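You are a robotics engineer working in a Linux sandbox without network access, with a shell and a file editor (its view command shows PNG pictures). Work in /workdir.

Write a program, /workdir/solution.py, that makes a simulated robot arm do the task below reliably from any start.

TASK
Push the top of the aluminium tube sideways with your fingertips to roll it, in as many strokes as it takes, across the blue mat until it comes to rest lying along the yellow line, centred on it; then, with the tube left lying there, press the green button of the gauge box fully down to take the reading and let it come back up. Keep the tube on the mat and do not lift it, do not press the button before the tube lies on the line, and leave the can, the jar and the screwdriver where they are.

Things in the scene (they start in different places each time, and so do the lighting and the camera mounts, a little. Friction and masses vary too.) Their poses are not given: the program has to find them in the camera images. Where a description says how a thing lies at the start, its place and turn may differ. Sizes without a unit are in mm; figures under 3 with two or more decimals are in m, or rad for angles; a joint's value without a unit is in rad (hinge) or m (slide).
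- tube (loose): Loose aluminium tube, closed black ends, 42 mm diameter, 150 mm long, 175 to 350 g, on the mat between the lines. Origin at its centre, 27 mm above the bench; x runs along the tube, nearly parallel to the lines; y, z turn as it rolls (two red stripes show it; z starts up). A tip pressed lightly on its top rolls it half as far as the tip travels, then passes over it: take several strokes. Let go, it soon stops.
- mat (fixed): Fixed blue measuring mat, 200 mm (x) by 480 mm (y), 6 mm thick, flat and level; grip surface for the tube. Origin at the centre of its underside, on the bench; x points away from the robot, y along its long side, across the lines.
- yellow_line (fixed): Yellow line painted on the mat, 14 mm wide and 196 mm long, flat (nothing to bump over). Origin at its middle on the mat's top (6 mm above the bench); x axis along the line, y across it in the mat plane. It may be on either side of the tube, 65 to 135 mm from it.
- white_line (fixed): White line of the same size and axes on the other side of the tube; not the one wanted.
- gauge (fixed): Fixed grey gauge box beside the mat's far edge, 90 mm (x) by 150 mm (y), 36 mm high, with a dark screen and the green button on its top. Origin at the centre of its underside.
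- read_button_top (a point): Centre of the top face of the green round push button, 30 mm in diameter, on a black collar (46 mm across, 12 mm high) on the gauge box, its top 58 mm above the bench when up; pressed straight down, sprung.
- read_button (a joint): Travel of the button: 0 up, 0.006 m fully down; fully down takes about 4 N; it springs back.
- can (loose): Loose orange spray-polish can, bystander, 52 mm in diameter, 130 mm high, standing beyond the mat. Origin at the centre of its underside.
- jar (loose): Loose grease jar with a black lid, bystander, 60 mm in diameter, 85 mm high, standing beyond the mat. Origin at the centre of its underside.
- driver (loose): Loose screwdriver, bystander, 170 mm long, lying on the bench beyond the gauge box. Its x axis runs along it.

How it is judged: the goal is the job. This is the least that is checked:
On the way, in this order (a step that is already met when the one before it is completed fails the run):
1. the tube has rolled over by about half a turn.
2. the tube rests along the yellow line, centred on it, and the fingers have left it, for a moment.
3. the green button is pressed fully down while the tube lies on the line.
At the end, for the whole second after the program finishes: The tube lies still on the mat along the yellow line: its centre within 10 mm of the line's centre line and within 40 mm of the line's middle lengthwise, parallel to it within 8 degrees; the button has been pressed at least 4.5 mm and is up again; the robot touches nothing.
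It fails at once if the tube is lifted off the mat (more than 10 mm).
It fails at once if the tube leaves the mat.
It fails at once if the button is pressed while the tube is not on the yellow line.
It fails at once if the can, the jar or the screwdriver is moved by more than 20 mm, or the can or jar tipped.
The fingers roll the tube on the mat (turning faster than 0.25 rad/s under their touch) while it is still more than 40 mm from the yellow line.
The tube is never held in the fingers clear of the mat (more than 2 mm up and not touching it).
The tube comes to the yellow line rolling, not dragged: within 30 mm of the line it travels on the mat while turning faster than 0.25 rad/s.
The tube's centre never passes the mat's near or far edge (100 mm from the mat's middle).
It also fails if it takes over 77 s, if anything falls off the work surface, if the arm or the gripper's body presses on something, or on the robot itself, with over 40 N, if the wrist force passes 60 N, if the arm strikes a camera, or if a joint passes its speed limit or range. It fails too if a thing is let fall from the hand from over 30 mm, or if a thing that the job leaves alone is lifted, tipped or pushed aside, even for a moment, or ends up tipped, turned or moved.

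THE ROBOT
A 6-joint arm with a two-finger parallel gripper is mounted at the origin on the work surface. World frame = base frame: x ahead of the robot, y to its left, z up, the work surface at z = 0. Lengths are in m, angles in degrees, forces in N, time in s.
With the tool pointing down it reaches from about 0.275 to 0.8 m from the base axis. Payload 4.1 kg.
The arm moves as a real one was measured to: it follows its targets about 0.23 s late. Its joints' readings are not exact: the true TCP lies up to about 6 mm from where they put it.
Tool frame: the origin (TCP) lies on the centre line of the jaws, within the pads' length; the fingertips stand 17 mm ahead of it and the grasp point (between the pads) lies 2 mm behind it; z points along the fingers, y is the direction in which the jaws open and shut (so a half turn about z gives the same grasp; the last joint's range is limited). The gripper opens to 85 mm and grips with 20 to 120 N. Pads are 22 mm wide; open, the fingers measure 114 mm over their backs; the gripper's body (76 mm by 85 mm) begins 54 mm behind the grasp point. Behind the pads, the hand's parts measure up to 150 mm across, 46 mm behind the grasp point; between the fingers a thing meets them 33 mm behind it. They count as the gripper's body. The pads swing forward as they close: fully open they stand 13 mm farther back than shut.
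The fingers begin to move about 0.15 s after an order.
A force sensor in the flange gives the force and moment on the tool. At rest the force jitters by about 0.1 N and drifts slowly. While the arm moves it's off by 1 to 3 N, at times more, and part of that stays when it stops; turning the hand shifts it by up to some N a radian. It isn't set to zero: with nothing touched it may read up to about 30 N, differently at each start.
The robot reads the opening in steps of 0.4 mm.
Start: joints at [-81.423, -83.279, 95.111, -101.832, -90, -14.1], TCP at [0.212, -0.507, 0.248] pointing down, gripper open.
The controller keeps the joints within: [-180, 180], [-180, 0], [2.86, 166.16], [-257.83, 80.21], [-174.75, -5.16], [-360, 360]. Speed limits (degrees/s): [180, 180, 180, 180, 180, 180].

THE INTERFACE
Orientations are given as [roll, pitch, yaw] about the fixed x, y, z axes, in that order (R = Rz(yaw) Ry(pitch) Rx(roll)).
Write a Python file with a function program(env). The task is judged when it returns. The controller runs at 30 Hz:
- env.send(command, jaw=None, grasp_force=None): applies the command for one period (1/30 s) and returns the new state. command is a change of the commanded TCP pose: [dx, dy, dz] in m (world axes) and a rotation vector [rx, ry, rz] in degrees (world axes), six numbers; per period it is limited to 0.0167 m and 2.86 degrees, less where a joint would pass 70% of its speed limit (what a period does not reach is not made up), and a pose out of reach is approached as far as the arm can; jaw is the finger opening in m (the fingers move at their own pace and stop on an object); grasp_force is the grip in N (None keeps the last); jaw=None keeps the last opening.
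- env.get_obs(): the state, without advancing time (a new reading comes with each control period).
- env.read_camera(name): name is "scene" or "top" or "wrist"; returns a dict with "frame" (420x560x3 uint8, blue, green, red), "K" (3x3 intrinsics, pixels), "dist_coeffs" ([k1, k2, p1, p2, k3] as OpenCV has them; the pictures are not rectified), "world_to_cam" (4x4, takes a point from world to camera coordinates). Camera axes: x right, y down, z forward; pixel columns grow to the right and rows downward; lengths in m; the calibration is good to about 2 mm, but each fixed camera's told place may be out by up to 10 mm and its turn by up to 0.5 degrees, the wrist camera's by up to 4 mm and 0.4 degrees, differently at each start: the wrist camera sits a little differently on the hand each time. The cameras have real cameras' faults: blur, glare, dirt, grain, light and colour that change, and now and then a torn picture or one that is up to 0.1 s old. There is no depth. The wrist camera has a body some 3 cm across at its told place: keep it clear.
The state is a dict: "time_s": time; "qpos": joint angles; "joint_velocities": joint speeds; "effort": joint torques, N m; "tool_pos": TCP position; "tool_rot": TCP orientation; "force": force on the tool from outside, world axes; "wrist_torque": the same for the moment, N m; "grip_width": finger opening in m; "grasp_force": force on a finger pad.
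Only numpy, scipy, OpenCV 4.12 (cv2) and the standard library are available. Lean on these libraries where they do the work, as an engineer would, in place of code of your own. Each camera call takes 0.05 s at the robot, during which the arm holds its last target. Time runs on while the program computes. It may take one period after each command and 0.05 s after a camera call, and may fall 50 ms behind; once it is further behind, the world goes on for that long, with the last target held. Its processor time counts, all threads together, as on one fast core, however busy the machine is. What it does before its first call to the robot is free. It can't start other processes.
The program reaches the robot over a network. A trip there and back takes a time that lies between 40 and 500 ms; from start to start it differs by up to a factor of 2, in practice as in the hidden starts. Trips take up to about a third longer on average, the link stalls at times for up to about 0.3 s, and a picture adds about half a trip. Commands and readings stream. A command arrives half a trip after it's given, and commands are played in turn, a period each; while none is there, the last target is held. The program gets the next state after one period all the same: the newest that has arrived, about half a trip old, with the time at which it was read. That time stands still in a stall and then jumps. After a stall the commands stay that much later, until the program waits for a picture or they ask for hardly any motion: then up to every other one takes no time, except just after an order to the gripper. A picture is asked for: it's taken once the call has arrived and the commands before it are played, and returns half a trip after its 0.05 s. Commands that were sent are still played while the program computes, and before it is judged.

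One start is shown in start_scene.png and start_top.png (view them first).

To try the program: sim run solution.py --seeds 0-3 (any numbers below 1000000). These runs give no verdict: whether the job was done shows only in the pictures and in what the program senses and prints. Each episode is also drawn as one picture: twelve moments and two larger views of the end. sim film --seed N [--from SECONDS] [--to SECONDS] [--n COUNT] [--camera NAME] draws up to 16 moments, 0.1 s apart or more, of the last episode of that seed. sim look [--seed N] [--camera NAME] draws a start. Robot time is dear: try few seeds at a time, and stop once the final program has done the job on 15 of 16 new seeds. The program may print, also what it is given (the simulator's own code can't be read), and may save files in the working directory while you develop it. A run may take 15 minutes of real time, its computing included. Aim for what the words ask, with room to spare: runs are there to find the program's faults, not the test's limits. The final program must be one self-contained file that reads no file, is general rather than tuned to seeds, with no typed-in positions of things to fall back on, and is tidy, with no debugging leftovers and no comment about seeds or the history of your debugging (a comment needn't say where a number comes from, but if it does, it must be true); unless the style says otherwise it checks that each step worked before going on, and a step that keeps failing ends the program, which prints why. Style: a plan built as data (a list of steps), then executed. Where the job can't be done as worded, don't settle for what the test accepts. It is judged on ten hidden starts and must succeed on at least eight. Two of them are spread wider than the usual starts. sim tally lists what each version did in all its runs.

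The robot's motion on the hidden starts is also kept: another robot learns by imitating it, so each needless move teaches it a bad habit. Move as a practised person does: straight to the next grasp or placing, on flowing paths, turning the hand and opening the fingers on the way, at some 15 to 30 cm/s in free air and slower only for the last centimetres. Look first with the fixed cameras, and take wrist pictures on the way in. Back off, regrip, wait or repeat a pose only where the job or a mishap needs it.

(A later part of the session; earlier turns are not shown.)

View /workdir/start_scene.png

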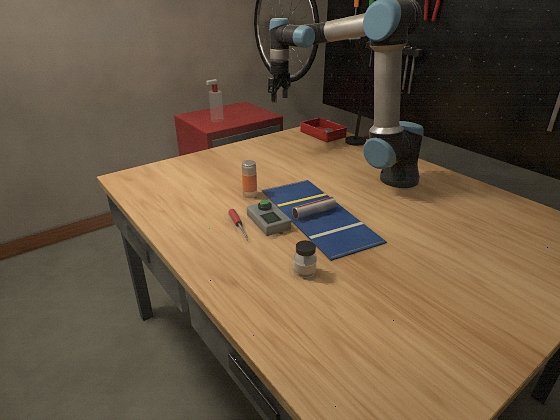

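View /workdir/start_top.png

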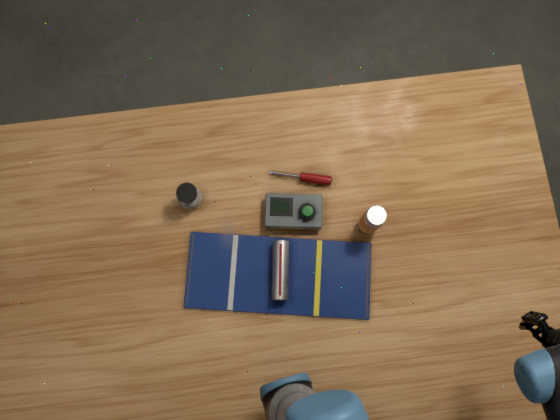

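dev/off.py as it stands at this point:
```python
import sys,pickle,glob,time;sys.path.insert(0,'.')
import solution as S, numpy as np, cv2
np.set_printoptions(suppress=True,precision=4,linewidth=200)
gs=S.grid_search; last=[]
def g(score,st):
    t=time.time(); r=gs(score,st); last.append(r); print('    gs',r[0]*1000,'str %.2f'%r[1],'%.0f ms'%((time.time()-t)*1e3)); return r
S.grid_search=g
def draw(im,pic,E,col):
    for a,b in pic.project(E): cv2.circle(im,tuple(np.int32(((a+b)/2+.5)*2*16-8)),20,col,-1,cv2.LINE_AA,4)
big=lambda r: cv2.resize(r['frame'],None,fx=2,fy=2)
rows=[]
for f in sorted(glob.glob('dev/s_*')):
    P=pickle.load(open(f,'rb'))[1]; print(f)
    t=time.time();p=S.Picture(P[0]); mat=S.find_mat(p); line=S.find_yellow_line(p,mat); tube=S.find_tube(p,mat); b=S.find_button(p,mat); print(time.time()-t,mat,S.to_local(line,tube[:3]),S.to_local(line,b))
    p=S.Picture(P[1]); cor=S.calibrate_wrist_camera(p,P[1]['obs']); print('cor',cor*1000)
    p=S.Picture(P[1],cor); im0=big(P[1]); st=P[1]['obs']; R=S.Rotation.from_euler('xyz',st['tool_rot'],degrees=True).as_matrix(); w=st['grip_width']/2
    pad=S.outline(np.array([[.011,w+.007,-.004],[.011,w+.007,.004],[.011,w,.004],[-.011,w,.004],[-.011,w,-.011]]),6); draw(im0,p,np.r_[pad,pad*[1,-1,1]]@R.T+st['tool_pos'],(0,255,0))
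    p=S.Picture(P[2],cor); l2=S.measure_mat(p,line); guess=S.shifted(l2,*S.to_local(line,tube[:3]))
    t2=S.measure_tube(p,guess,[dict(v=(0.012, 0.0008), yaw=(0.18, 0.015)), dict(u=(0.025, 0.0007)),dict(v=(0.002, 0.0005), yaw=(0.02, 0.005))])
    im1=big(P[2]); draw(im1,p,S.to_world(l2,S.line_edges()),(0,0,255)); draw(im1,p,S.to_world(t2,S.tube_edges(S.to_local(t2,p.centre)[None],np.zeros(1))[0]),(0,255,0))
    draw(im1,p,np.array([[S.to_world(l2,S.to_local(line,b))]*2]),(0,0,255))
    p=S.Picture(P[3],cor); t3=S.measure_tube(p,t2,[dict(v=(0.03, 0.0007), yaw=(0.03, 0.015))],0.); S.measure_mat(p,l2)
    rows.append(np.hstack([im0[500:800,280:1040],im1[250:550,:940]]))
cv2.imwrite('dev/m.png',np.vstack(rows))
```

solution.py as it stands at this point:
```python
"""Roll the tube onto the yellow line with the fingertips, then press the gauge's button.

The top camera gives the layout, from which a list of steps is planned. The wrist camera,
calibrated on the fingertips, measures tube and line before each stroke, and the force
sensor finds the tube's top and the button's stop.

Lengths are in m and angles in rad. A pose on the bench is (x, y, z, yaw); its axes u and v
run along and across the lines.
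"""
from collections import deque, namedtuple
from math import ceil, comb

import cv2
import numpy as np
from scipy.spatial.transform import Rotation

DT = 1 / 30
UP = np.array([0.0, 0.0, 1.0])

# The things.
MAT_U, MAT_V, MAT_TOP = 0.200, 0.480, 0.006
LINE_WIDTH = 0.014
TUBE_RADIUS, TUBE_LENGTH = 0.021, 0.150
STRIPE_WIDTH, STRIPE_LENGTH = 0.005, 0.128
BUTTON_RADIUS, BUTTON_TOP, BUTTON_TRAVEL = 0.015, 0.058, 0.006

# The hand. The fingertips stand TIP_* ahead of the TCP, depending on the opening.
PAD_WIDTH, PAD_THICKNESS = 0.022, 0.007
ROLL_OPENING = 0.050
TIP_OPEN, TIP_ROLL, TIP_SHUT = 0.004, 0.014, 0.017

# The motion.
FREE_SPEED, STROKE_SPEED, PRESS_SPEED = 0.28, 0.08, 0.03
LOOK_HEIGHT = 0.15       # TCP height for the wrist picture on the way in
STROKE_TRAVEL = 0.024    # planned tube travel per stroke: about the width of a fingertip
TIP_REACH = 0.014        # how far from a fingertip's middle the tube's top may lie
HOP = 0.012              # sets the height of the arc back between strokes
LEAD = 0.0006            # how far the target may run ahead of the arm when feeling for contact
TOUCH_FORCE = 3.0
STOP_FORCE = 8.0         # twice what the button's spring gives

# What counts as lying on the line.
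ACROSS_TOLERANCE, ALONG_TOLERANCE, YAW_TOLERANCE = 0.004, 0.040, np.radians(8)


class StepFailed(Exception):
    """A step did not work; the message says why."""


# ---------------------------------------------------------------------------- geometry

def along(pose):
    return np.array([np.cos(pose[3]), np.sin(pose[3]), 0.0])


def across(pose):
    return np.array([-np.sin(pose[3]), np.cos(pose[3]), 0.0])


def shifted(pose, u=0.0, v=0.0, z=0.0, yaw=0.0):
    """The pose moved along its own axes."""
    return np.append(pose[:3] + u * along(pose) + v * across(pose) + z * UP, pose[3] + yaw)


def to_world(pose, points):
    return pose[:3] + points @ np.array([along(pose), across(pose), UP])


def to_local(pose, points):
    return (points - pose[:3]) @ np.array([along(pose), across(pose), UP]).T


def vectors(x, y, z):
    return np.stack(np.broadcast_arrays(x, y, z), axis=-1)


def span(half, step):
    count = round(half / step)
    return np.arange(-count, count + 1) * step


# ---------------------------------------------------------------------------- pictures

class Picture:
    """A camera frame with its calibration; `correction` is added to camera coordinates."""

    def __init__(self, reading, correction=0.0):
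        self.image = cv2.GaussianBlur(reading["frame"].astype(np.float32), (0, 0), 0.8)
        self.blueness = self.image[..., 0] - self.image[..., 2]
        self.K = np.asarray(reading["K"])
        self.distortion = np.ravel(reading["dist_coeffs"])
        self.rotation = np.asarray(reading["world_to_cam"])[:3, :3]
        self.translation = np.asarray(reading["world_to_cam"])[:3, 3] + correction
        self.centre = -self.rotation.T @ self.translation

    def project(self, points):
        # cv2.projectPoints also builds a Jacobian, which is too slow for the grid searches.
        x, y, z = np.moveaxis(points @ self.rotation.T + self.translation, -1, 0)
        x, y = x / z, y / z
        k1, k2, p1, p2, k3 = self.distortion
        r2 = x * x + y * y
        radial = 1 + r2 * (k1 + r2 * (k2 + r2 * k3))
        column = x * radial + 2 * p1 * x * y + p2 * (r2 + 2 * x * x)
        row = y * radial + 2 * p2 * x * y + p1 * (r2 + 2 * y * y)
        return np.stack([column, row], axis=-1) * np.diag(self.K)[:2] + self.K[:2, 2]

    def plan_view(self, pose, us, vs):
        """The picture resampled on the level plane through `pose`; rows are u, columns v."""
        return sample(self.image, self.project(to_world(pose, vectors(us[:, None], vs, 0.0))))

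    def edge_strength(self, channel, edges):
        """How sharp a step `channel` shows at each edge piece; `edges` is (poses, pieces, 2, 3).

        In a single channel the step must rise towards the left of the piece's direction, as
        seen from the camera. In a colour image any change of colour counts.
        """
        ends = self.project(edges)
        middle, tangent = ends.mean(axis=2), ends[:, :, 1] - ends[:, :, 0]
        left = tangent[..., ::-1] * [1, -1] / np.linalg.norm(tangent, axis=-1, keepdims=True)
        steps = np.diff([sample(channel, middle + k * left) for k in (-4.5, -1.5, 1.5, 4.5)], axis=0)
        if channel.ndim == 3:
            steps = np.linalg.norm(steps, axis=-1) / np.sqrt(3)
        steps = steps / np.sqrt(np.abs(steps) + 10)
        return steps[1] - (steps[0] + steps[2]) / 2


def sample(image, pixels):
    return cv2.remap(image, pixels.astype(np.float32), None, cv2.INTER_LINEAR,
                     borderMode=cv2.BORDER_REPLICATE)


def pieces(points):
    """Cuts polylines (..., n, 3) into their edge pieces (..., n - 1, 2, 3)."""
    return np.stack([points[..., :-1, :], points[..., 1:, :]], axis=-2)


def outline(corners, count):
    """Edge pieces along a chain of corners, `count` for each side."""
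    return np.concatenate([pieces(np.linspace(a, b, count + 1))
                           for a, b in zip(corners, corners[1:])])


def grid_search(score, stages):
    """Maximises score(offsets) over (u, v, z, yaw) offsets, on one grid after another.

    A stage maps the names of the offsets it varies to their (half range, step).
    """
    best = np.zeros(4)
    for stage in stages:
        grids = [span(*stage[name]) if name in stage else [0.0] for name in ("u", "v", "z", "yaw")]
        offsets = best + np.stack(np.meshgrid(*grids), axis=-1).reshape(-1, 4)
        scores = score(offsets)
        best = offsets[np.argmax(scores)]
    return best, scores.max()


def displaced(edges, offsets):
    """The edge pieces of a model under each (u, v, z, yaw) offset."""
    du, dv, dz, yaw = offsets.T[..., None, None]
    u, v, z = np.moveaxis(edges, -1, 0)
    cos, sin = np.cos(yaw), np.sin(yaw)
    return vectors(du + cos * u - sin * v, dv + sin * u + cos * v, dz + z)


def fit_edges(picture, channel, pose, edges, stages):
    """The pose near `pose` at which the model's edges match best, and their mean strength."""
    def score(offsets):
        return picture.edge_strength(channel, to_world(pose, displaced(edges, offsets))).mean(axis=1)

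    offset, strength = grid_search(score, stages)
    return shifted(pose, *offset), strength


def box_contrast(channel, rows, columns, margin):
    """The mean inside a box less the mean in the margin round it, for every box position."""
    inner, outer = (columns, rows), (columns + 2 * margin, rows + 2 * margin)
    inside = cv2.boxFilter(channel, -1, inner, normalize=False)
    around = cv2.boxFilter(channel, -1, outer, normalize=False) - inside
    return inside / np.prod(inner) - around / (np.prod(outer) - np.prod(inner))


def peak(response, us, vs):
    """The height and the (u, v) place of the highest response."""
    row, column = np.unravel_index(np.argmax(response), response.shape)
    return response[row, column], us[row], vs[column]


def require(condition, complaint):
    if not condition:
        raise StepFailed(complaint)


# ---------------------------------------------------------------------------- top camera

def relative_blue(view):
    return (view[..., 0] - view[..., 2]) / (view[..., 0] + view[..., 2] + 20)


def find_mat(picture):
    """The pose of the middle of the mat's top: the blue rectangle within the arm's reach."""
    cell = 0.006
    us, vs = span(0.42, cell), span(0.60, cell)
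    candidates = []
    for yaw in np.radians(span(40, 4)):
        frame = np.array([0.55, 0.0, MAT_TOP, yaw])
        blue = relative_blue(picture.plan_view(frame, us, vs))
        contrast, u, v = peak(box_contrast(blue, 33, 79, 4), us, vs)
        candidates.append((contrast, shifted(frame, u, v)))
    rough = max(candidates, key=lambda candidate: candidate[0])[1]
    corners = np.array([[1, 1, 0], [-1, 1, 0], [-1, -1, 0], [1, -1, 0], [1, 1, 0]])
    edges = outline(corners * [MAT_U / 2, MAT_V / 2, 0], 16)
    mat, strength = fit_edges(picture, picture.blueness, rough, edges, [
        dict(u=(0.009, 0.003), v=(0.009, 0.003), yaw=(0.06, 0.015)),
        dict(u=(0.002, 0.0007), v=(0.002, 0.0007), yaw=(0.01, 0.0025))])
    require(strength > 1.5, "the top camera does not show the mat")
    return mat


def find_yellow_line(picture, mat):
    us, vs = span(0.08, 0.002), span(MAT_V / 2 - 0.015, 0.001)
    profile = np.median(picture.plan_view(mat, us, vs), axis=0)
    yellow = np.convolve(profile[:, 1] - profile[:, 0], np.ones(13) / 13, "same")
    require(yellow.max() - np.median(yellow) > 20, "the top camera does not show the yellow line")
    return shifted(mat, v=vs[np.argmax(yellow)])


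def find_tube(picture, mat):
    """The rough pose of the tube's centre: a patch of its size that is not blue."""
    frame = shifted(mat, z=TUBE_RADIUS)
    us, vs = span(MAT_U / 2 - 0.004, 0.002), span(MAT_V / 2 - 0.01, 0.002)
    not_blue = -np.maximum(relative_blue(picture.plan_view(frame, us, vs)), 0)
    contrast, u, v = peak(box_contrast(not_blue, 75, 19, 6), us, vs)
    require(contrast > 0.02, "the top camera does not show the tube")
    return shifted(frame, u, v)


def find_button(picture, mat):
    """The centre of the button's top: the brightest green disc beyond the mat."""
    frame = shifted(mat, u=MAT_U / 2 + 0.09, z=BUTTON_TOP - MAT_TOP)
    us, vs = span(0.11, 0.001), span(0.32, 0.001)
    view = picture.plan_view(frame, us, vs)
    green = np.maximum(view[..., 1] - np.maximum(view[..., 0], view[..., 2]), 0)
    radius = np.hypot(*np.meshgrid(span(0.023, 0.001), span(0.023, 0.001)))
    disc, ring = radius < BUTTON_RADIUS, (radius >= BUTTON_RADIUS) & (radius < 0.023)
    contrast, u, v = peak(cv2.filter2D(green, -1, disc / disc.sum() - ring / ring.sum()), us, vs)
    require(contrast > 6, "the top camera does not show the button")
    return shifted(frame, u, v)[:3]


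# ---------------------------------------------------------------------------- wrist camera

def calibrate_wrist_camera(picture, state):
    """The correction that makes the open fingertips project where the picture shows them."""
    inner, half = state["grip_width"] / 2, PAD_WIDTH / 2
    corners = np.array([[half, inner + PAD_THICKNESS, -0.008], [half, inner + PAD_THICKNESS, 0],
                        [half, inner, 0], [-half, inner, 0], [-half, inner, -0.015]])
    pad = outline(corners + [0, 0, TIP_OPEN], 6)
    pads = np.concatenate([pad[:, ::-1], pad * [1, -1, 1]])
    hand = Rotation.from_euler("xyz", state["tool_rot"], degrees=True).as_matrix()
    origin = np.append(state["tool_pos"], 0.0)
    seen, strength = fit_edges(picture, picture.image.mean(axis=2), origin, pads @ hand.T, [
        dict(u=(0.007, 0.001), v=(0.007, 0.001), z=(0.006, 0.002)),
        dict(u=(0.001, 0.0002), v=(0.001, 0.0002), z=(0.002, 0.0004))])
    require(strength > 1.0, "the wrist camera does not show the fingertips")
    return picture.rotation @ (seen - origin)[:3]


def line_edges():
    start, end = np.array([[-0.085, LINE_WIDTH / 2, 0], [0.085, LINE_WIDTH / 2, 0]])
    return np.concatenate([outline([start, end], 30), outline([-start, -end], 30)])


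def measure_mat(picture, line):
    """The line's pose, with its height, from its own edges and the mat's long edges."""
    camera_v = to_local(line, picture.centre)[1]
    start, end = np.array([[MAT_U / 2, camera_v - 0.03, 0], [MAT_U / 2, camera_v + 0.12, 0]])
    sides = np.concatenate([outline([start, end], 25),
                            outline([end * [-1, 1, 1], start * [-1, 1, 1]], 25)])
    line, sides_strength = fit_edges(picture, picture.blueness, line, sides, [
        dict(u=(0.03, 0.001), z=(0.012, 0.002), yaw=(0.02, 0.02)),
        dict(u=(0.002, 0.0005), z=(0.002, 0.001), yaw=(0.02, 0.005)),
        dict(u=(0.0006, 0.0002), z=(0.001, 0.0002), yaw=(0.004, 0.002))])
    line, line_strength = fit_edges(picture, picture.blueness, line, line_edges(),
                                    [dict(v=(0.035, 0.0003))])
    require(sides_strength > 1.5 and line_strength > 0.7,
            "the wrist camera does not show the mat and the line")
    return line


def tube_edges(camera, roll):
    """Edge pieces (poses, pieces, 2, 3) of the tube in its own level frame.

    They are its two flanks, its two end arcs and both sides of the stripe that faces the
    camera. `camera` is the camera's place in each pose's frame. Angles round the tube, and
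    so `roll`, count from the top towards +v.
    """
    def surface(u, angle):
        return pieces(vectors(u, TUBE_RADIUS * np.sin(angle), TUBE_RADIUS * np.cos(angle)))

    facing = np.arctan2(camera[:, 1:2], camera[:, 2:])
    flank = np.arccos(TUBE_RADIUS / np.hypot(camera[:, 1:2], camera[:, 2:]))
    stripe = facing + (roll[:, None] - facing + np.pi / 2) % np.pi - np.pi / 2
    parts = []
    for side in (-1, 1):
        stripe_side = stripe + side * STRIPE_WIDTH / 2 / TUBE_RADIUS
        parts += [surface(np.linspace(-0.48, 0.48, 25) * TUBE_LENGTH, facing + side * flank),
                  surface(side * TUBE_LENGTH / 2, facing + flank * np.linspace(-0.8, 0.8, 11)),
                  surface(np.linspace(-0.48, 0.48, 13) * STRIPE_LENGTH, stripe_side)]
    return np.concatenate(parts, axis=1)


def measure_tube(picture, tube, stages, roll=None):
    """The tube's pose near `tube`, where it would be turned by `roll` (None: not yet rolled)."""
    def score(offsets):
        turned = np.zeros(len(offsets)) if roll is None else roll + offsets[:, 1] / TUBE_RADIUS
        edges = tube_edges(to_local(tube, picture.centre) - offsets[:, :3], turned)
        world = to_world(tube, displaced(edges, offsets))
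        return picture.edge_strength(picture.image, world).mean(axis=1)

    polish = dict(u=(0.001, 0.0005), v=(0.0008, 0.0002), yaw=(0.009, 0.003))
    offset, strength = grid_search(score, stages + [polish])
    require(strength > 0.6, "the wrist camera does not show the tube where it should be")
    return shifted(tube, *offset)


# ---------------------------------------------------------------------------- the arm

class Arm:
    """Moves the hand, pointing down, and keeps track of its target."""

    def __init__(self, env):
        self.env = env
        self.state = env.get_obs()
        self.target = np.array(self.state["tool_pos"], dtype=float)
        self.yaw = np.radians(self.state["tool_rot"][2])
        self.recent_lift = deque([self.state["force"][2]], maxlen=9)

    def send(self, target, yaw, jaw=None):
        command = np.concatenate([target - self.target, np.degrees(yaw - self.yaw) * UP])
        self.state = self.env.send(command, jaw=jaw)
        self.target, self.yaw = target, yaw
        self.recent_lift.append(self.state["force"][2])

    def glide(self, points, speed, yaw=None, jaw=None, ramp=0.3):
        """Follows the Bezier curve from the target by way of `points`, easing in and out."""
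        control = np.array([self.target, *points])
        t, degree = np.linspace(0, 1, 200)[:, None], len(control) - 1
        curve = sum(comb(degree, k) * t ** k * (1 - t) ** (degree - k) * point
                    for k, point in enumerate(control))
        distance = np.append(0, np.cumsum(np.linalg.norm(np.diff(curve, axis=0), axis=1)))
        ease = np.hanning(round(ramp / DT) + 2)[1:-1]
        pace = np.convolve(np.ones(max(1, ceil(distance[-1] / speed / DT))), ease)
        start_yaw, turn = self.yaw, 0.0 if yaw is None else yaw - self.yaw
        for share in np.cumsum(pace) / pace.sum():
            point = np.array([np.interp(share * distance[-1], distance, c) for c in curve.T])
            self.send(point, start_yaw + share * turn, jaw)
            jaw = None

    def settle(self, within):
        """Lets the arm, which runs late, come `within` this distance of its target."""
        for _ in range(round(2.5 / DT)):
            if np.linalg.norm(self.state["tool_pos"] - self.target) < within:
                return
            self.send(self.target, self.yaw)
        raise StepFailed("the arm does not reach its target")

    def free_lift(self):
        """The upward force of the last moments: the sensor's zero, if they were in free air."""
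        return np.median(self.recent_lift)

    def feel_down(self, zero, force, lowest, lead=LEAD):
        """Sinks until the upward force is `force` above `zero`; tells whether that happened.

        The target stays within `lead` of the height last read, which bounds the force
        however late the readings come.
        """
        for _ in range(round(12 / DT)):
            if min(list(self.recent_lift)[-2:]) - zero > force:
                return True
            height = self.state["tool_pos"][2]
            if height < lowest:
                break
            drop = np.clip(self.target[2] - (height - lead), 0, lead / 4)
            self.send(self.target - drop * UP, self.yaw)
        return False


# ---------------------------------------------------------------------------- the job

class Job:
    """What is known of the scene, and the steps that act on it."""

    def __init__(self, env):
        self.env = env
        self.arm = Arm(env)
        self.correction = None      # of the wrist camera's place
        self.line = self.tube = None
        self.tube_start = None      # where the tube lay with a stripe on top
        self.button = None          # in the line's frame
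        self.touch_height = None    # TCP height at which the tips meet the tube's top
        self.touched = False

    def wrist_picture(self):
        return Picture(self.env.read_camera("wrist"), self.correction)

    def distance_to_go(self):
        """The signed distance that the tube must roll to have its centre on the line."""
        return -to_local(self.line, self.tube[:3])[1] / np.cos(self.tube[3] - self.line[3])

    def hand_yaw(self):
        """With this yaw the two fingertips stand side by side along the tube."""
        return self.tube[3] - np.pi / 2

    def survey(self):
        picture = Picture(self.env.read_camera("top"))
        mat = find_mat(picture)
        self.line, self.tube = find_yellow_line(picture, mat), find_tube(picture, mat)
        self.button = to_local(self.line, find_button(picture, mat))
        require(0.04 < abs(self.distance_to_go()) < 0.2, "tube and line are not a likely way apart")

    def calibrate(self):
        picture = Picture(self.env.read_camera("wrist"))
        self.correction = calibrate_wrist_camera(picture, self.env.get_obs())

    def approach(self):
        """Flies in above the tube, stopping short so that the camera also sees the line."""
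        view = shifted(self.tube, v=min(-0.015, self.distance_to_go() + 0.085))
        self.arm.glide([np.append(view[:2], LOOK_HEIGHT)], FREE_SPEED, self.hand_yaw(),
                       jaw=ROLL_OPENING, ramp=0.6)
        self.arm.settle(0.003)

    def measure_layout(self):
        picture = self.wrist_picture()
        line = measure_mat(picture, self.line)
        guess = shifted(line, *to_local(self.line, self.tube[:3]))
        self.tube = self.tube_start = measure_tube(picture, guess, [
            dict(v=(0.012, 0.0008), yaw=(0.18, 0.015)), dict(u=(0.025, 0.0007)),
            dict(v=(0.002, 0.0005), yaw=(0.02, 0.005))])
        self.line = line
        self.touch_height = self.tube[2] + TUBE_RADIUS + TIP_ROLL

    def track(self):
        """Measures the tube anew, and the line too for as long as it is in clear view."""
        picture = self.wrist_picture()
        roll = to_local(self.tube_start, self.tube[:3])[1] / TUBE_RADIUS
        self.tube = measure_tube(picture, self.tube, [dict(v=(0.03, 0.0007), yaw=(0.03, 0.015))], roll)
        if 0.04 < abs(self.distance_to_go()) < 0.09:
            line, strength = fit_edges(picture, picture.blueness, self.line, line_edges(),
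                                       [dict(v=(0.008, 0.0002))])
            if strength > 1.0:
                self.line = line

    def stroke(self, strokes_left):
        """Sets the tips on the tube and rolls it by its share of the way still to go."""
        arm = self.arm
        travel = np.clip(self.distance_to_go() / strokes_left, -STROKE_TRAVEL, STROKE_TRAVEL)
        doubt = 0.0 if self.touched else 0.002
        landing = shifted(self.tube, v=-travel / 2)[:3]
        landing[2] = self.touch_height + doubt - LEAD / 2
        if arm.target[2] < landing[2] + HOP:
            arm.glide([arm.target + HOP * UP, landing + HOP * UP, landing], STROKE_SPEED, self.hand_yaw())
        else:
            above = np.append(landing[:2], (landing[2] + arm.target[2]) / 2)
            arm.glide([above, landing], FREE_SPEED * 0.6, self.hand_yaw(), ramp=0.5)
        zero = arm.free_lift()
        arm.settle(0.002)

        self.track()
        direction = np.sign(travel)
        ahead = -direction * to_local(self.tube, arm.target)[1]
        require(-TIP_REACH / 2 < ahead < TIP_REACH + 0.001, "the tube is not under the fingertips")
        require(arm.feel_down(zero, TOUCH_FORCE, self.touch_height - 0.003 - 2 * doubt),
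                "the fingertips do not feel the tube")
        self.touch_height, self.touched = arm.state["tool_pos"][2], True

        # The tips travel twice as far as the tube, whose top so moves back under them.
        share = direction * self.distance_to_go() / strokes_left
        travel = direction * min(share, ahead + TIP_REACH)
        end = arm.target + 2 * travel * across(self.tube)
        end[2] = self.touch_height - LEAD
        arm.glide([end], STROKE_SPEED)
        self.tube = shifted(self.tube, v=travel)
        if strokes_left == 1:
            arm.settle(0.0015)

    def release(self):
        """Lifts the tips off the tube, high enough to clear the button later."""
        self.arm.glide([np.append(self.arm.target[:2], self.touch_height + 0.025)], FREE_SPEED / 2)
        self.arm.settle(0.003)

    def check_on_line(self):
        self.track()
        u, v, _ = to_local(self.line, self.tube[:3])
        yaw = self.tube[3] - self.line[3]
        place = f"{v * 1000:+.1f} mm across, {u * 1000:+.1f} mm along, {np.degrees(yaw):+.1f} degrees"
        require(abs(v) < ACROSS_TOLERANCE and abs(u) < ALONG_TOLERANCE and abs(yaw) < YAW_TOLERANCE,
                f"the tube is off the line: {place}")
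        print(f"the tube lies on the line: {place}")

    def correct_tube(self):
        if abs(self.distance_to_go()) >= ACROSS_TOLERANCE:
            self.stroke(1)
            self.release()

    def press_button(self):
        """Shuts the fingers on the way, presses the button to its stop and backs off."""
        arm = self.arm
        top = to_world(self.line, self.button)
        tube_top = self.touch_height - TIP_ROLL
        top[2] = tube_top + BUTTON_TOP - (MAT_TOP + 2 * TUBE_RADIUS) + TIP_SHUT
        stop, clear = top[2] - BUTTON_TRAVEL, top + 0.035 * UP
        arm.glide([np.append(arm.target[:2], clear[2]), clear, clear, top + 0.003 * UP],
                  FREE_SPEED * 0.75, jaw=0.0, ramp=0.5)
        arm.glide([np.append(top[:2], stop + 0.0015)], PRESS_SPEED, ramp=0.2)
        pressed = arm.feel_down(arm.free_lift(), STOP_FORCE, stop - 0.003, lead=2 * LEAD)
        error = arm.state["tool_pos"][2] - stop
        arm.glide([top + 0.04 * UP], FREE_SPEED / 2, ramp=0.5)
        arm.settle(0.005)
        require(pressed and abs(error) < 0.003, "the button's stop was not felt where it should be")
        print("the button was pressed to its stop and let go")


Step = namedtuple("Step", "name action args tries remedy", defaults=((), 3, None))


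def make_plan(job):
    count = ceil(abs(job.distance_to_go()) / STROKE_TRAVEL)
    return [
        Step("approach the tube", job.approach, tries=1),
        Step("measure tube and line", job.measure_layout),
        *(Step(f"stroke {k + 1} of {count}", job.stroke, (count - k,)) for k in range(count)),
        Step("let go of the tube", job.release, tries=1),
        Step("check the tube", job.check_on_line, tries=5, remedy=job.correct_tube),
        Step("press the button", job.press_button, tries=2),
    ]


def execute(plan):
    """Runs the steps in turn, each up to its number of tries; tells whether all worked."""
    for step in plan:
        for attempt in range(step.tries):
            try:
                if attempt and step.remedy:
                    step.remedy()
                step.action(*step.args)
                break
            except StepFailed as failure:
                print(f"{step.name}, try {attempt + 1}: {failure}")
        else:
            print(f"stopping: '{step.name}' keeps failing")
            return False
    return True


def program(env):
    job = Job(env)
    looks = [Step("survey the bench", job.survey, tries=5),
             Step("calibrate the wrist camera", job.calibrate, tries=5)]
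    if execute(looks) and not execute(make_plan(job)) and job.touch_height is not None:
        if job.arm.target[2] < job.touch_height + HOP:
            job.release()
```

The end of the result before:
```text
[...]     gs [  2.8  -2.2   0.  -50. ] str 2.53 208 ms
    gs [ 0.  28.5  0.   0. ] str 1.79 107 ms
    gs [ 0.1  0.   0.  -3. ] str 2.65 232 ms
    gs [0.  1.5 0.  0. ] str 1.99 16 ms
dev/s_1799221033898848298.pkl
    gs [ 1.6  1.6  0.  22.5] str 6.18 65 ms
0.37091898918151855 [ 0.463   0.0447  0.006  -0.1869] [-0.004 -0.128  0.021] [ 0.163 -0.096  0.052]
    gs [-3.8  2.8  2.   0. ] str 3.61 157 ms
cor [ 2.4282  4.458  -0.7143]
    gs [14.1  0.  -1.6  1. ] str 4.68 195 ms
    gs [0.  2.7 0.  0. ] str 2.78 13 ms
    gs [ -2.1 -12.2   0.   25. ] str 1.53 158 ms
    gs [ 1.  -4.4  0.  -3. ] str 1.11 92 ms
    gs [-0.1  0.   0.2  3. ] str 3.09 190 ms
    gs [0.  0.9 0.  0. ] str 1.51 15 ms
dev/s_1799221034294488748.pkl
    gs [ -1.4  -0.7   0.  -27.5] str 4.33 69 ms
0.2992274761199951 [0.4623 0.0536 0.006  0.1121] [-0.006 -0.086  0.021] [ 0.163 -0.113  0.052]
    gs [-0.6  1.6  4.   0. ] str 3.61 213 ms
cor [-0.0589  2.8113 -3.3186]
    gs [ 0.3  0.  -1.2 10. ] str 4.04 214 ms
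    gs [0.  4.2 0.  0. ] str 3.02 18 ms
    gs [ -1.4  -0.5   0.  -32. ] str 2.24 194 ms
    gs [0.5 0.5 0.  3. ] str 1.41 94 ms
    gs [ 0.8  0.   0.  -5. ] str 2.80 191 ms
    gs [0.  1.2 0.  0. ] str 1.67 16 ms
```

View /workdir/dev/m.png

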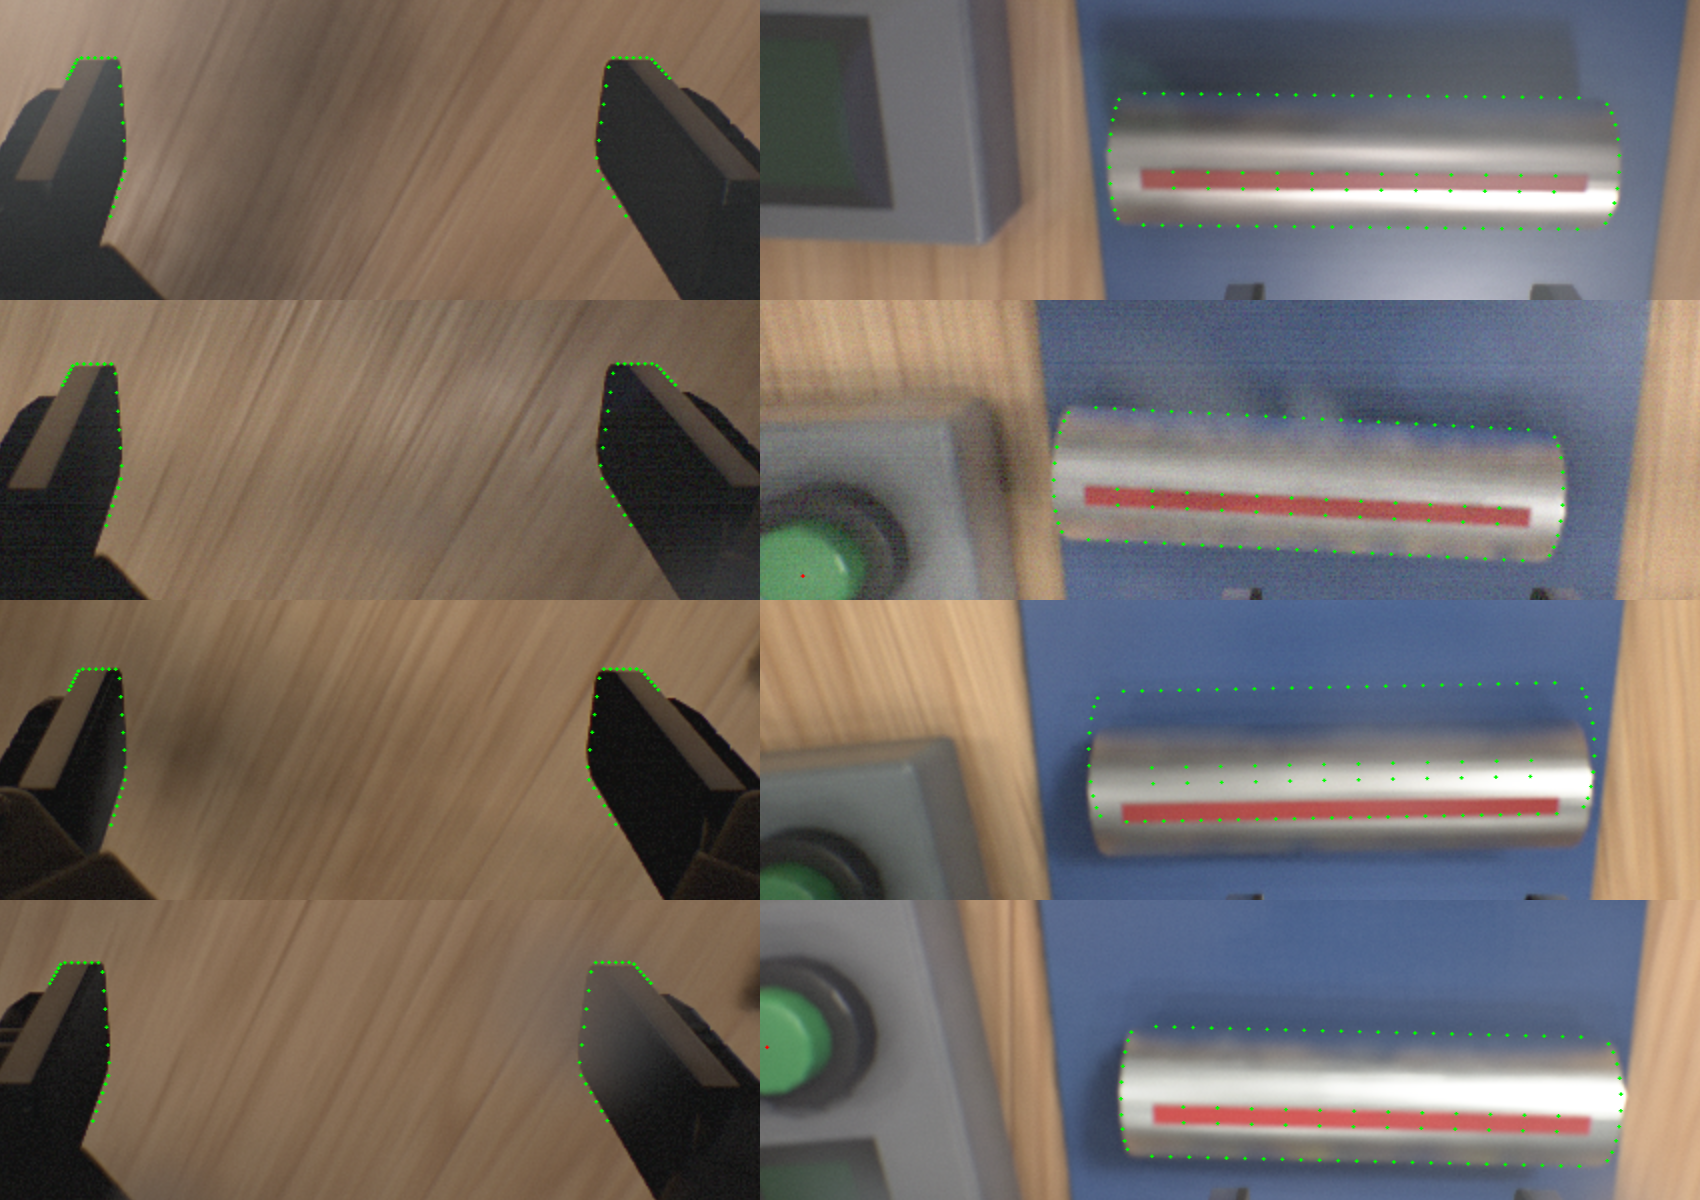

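```bash
cd /workdir; python3 - <<'E'
s=open('solution.py').read()
def rep(a,b):
    global s
    assert s.count(a)==1,a
    s=s.replace(a,b)
rep("STRIPE_WIDTH, STRIPE_LENGTH = 0.005, 0.128","STRIPE_WIDTH, STRIPE_LENGTH = 0.006, 0.128")
rep("""        x, y, z = np.moveaxis(points @ self.rotation.T + self.translation, -1, 0)
        x, y = x / z, y / z
        k1, k2, p1, p2, k3 = self.distortion
""","""        flat = self.rotation @ points.reshape(-1, 3).T + self.translation[:, None]
        x, y = (flat[:2] / flat[2]).astype(np.float32).reshape(2, *points.shape[:-1])
        k1, k2, p1, p2, k3 = self.distortion.tolist()
        (fx, _, cx), (_, fy, cy), _ = self.K.tolist()
""")
rep("return np.stack([column, row], axis=-1) * np.diag(self.K)[:2] + self.K[:2, 2]","return np.stack([fx * column + cx, fy * row + cy], axis=-1)")
rep("""        middle, tangent = ends.mean(axis=2), ends[:, :, 1] - ends[:, :, 0]
        left = tangent[..., ::-1] * [1, -1] / np.linalg.norm(tangent, axis=-1, keepdims=True)
""","""        middle, tangent = (ends[:, :, 1] + ends[:, :, 0]) / 2, ends[:, :, 1] - ends[:, :, 0]
        length = np.hypot(tangent[..., 0], tangent[..., 1])
        left = np.stack([tangent[..., 1] / length, -tangent[..., 0] / length], axis=-1)
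""")
rep("steps = np.linalg.norm(steps, axis=-1) / np.sqrt(3)","steps = np.hypot(steps[..., 0], steps[..., 1])")
rep("In a colour image any change of colour counts.","In a pair of channels any change counts.")
rep("cv2.remap(image, pixels.astype(np.float32), None","cv2.remap(image, pixels, None")
rep("""    return pose[:3] + points @ np.array([along(pose), across(pose), UP])
""","""    flat = points.reshape(-1, 3) @ np.array([along(pose), across(pose), UP])
    return flat.reshape(points.shape) + pose[:3]
""")
rep("""        dict(u=(0.007, 0.001), v=(0.007, 0.001), z=(0.006, 0.002)),
        dict(u=(0.001, 0.0002), v=(0.001, 0.0002), z=(0.002, 0.0004))])""","""        dict(u=(0.009, 0.001), v=(0.009, 0.001), z=(0.009, 0.003)),
        dict(u=(0.0015, 0.0005), v=(0.0015, 0.0005), z=(0.003, 0.001)),
        dict(u=(0.0004, 0.0002), v=(0.0004, 0.0002), z=(0.0006, 0.0002))])""")
rep("""        dict(u=(0.03, 0.001), z=(0.012, 0.002), yaw=(0.02, 0.02)),
        dict(u=(0.002, 0.0005), z=(0.002, 0.001), yaw=(0.02, 0.005)),
        dict(u=(0.0006, 0.0002), z=(0.001, 0.0002), yaw=(0.004, 0.002))])""","""        dict(u=(0.03, 0.0012), z=(0.012, 0.003)),
        dict(u=(0.003, 0.001), z=(0.003, 0.0015), yaw=(0.024, 0.008)),
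        dict(u=(0.0008, 0.0004), z=(0.0012, 0.0003), yaw=(0.006, 0.003))])""")
a=s.index("def tube_edges"); b=s.index("# ---------------------------------------------------------------------------- the arm")
s=s[:a]+'''def tube_edges(camera, roll):
    """Edge pieces (poses, pieces, 2, 3) of the tube's outline and of the stripe in view.

    Both are in the tube's own level frame, as is `camera`, the camera's place for each pose.
    Angles round the tube, and so `roll`, count from the top towards +v.
    """
    def surface(u, angle):
        return pieces(vectors(u, TUBE_RADIUS * np.sin(angle), TUBE_RADIUS * np.cos(angle)))

    facing = np.arctan2(camera[:, 1:2], camera[:, 2:])
    flank = np.arccos(TUBE_RADIUS / np.hypot(camera[:, 1:2], camera[:, 2:]))
    stripe = facing + (roll[:, None] - facing + np.pi / 2) % np.pi - np.pi / 2
    contour, stripe_sides = [], []
    for side in (-1, 1):
        contour += [surface(np.linspace(-0.48, 0.48, 21) * TUBE_LENGTH, facing + side * flank),
                    surface(side * TUBE_LENGTH / 2, facing + flank * np.linspace(-0.8, 0.8, 11))]
        stripe_sides.append(surface(np.linspace(0.48, -0.48, 13) * side * STRIPE_LENGTH,
                                    stripe + side * STRIPE_WIDTH / 2 / TUBE_RADIUS))
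    return np.concatenate(contour, axis=1), np.concatenate(stripe_sides, axis=1)


def measure_tube(picture, tube, stages, roll=None):
    """The tube's pose near `tube`, where it would be turned by `roll` (None: not yet rolled).

    The metal mirrors the mat, so a flank may not show; ends and stripe then make up for it.
    """
    blue, green, red = cv2.split(picture.image)
    without_stripe = np.dstack([red, green - blue])
    redness = np.maximum(red - green - np.abs(green - blue), 0)

    def score(offsets):
        turned = np.zeros(len(offsets)) if roll is None else roll + offsets[:, 1] / TUBE_RADIUS
        models = tube_edges(to_local(tube, picture.centre) - offsets[:, :3], turned)
        return np.hstack([picture.edge_strength(channel, to_world(tube, displaced(edges, offsets)))
                          for channel, edges in zip((without_stripe, redness), models)]).mean(axis=1)

    polish = dict(u=(0.0007, 0.0007), v=(0.0006, 0.0003), yaw=(0.008, 0.004))
    offset, strength = grid_search(score, stages + [polish])
    require(strength > 0.6, "the wrist camera does not show the tube where it should be")
    return shifted(tube, *offset)


'''+s[b:]
rep("dict(v=(0.012, 0.0008), yaw=(0.18, 0.015)), dict(u=(0.025, 0.0007)),","dict(v=(0.012, 0.001), yaw=(0.18, 0.02)), dict(u=(0.025, 0.0007)),")
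open('solution.py','w').write(s)
s=open('dev/off.py').read()
s=s.replace("S.tube_edges(S.to_local(t2,p.centre)[None],np.zeros(1))[0]","np.hstack(S.tube_edges(S.to_local(t2,p.centre)[None],np.zeros(1)))[0]").replace("dict(v=(0.012, 0.0008), yaw=(0.18, 0.015))","dict(v=(0.012, 0.001), yaw=(0.18, 0.02))")
open('dev/off.py','w').write(s)
E
OMP_NUM_THREADS=1 python3 dev/off.py
```

View /workdir/dev/m.png

```text
dev/s_1799221033752775811.pkl
    gs [ -0.7  -1.6   0.  -32.5] str 7.13 22 ms
0.17973804473876953 [0.5556 0.0416 0.006  0.1071] [ 0.006 -0.101  0.021] [ 0.159 -0.187  0.052]
    gs [-3.  -0.5  4.2  0. ] str 3.69 49 ms
cor [ 2.9656  1.9025 -3.8047]
    gs [-10.2   0.   -1.2  11. ] str 4.11 12 ms
    gs [ 0.  -3.9  0.   0. ] str 2.43 3 ms
    gs [  1.4  -1.2   0.  -20. ] str 1.99 25 ms
    gs [0.  0.4 0.  0. ] str 1.67 19 ms
    gs [ 0.6  0.   0.6 -2. ] str 3.34 12 ms
    gs [0.  0.9 0.  0. ] str 1.66 3 ms
dev/s_1799221033766241780.pkl
    gs [ 0.  -0.7  0.  25. ] str 4.90 14 ms
0.11317276954650879 [ 0.5079  0.0864  0.006  -0.0448] [ 0.008 -0.094  0.021] [ 0.158 -0.078  0.052]
    gs [-2.8 -0.5  6.6  0. ] str 3.77 45 ms
cor [ 2.7839  2.5366 -6.1209]
    gs [ 6.4  0.  -1.5  3. ] str 4.10 12 ms
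    gs [0.  4.8 0.  0. ] str 3.76 3 ms
    gs [  2.1  -2.    0.  -54. ] str 2.91 34 ms
    gs [-0.7  0.3  0.   4. ] str 2.34 16 ms
    gs [ 0.  0.  0. -3.] str 2.64 12 ms
    gs [0.  1.5 0.  0. ] str 1.99 3 ms
dev/s_1799221033898848298.pkl
    gs [ 1.6  1.6  0.  22.5] str 6.18 20 ms
0.1302342414855957 [ 0.463   0.0447  0.006  -0.1869] [-0.004 -0.128  0.021] [ 0.163 -0.096  0.052]
    gs [-8.3  5.5 -5.6  0. ] str 3.34 61 ms
cor [5.5296 6.2546 7.7977]
    gs [18.   0.   6.3 -2. ] str 4.48 16 ms
    gs [ 0.  -1.8  0.   0. ] str 2.70 5 ms
    gs [-2.1 -0.3  0.  25. ] str 2.83 36 ms
    gs [0.7 0.4 0.  7. ] str 2.14 23 ms
    gs [-0.4  0.   0.   3. ] str 3.08 17 ms
    gs [0.  0.9 0.  0. ] str 1.56 5 ms
dev/s_1799221034294488748.pkl
    gs [ -1.4  -0.7   0.  -27.5] str 4.33 19 ms
0.15566205978393555 [0.4623 0.0536 0.006  0.1121] [-0.006 -0.086  0.021] [ 0.163 -0.113  0.052]
    gs [-0.5  1.5  4.   0. ] str 3.60 54 ms
cor [-0.1126  2.6863 -3.3573]
    gs [ 0.6  0.  -1.2  8. ] str 4.04 17 ms
    gs [0.  4.5 0.  0. ] str 2.99 5 ms
    gs [ -1.4  -0.5   0.  -30. ] str 2.95 37 ms
    gs [0.7 0.3 0.  0. ] str 2.36 23 ms
    gs [ 0.4  0.   0.  -3. ] str 2.79 17 ms
    gs [0.  0.9 0.  0. ] str 1.68 5 ms
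```

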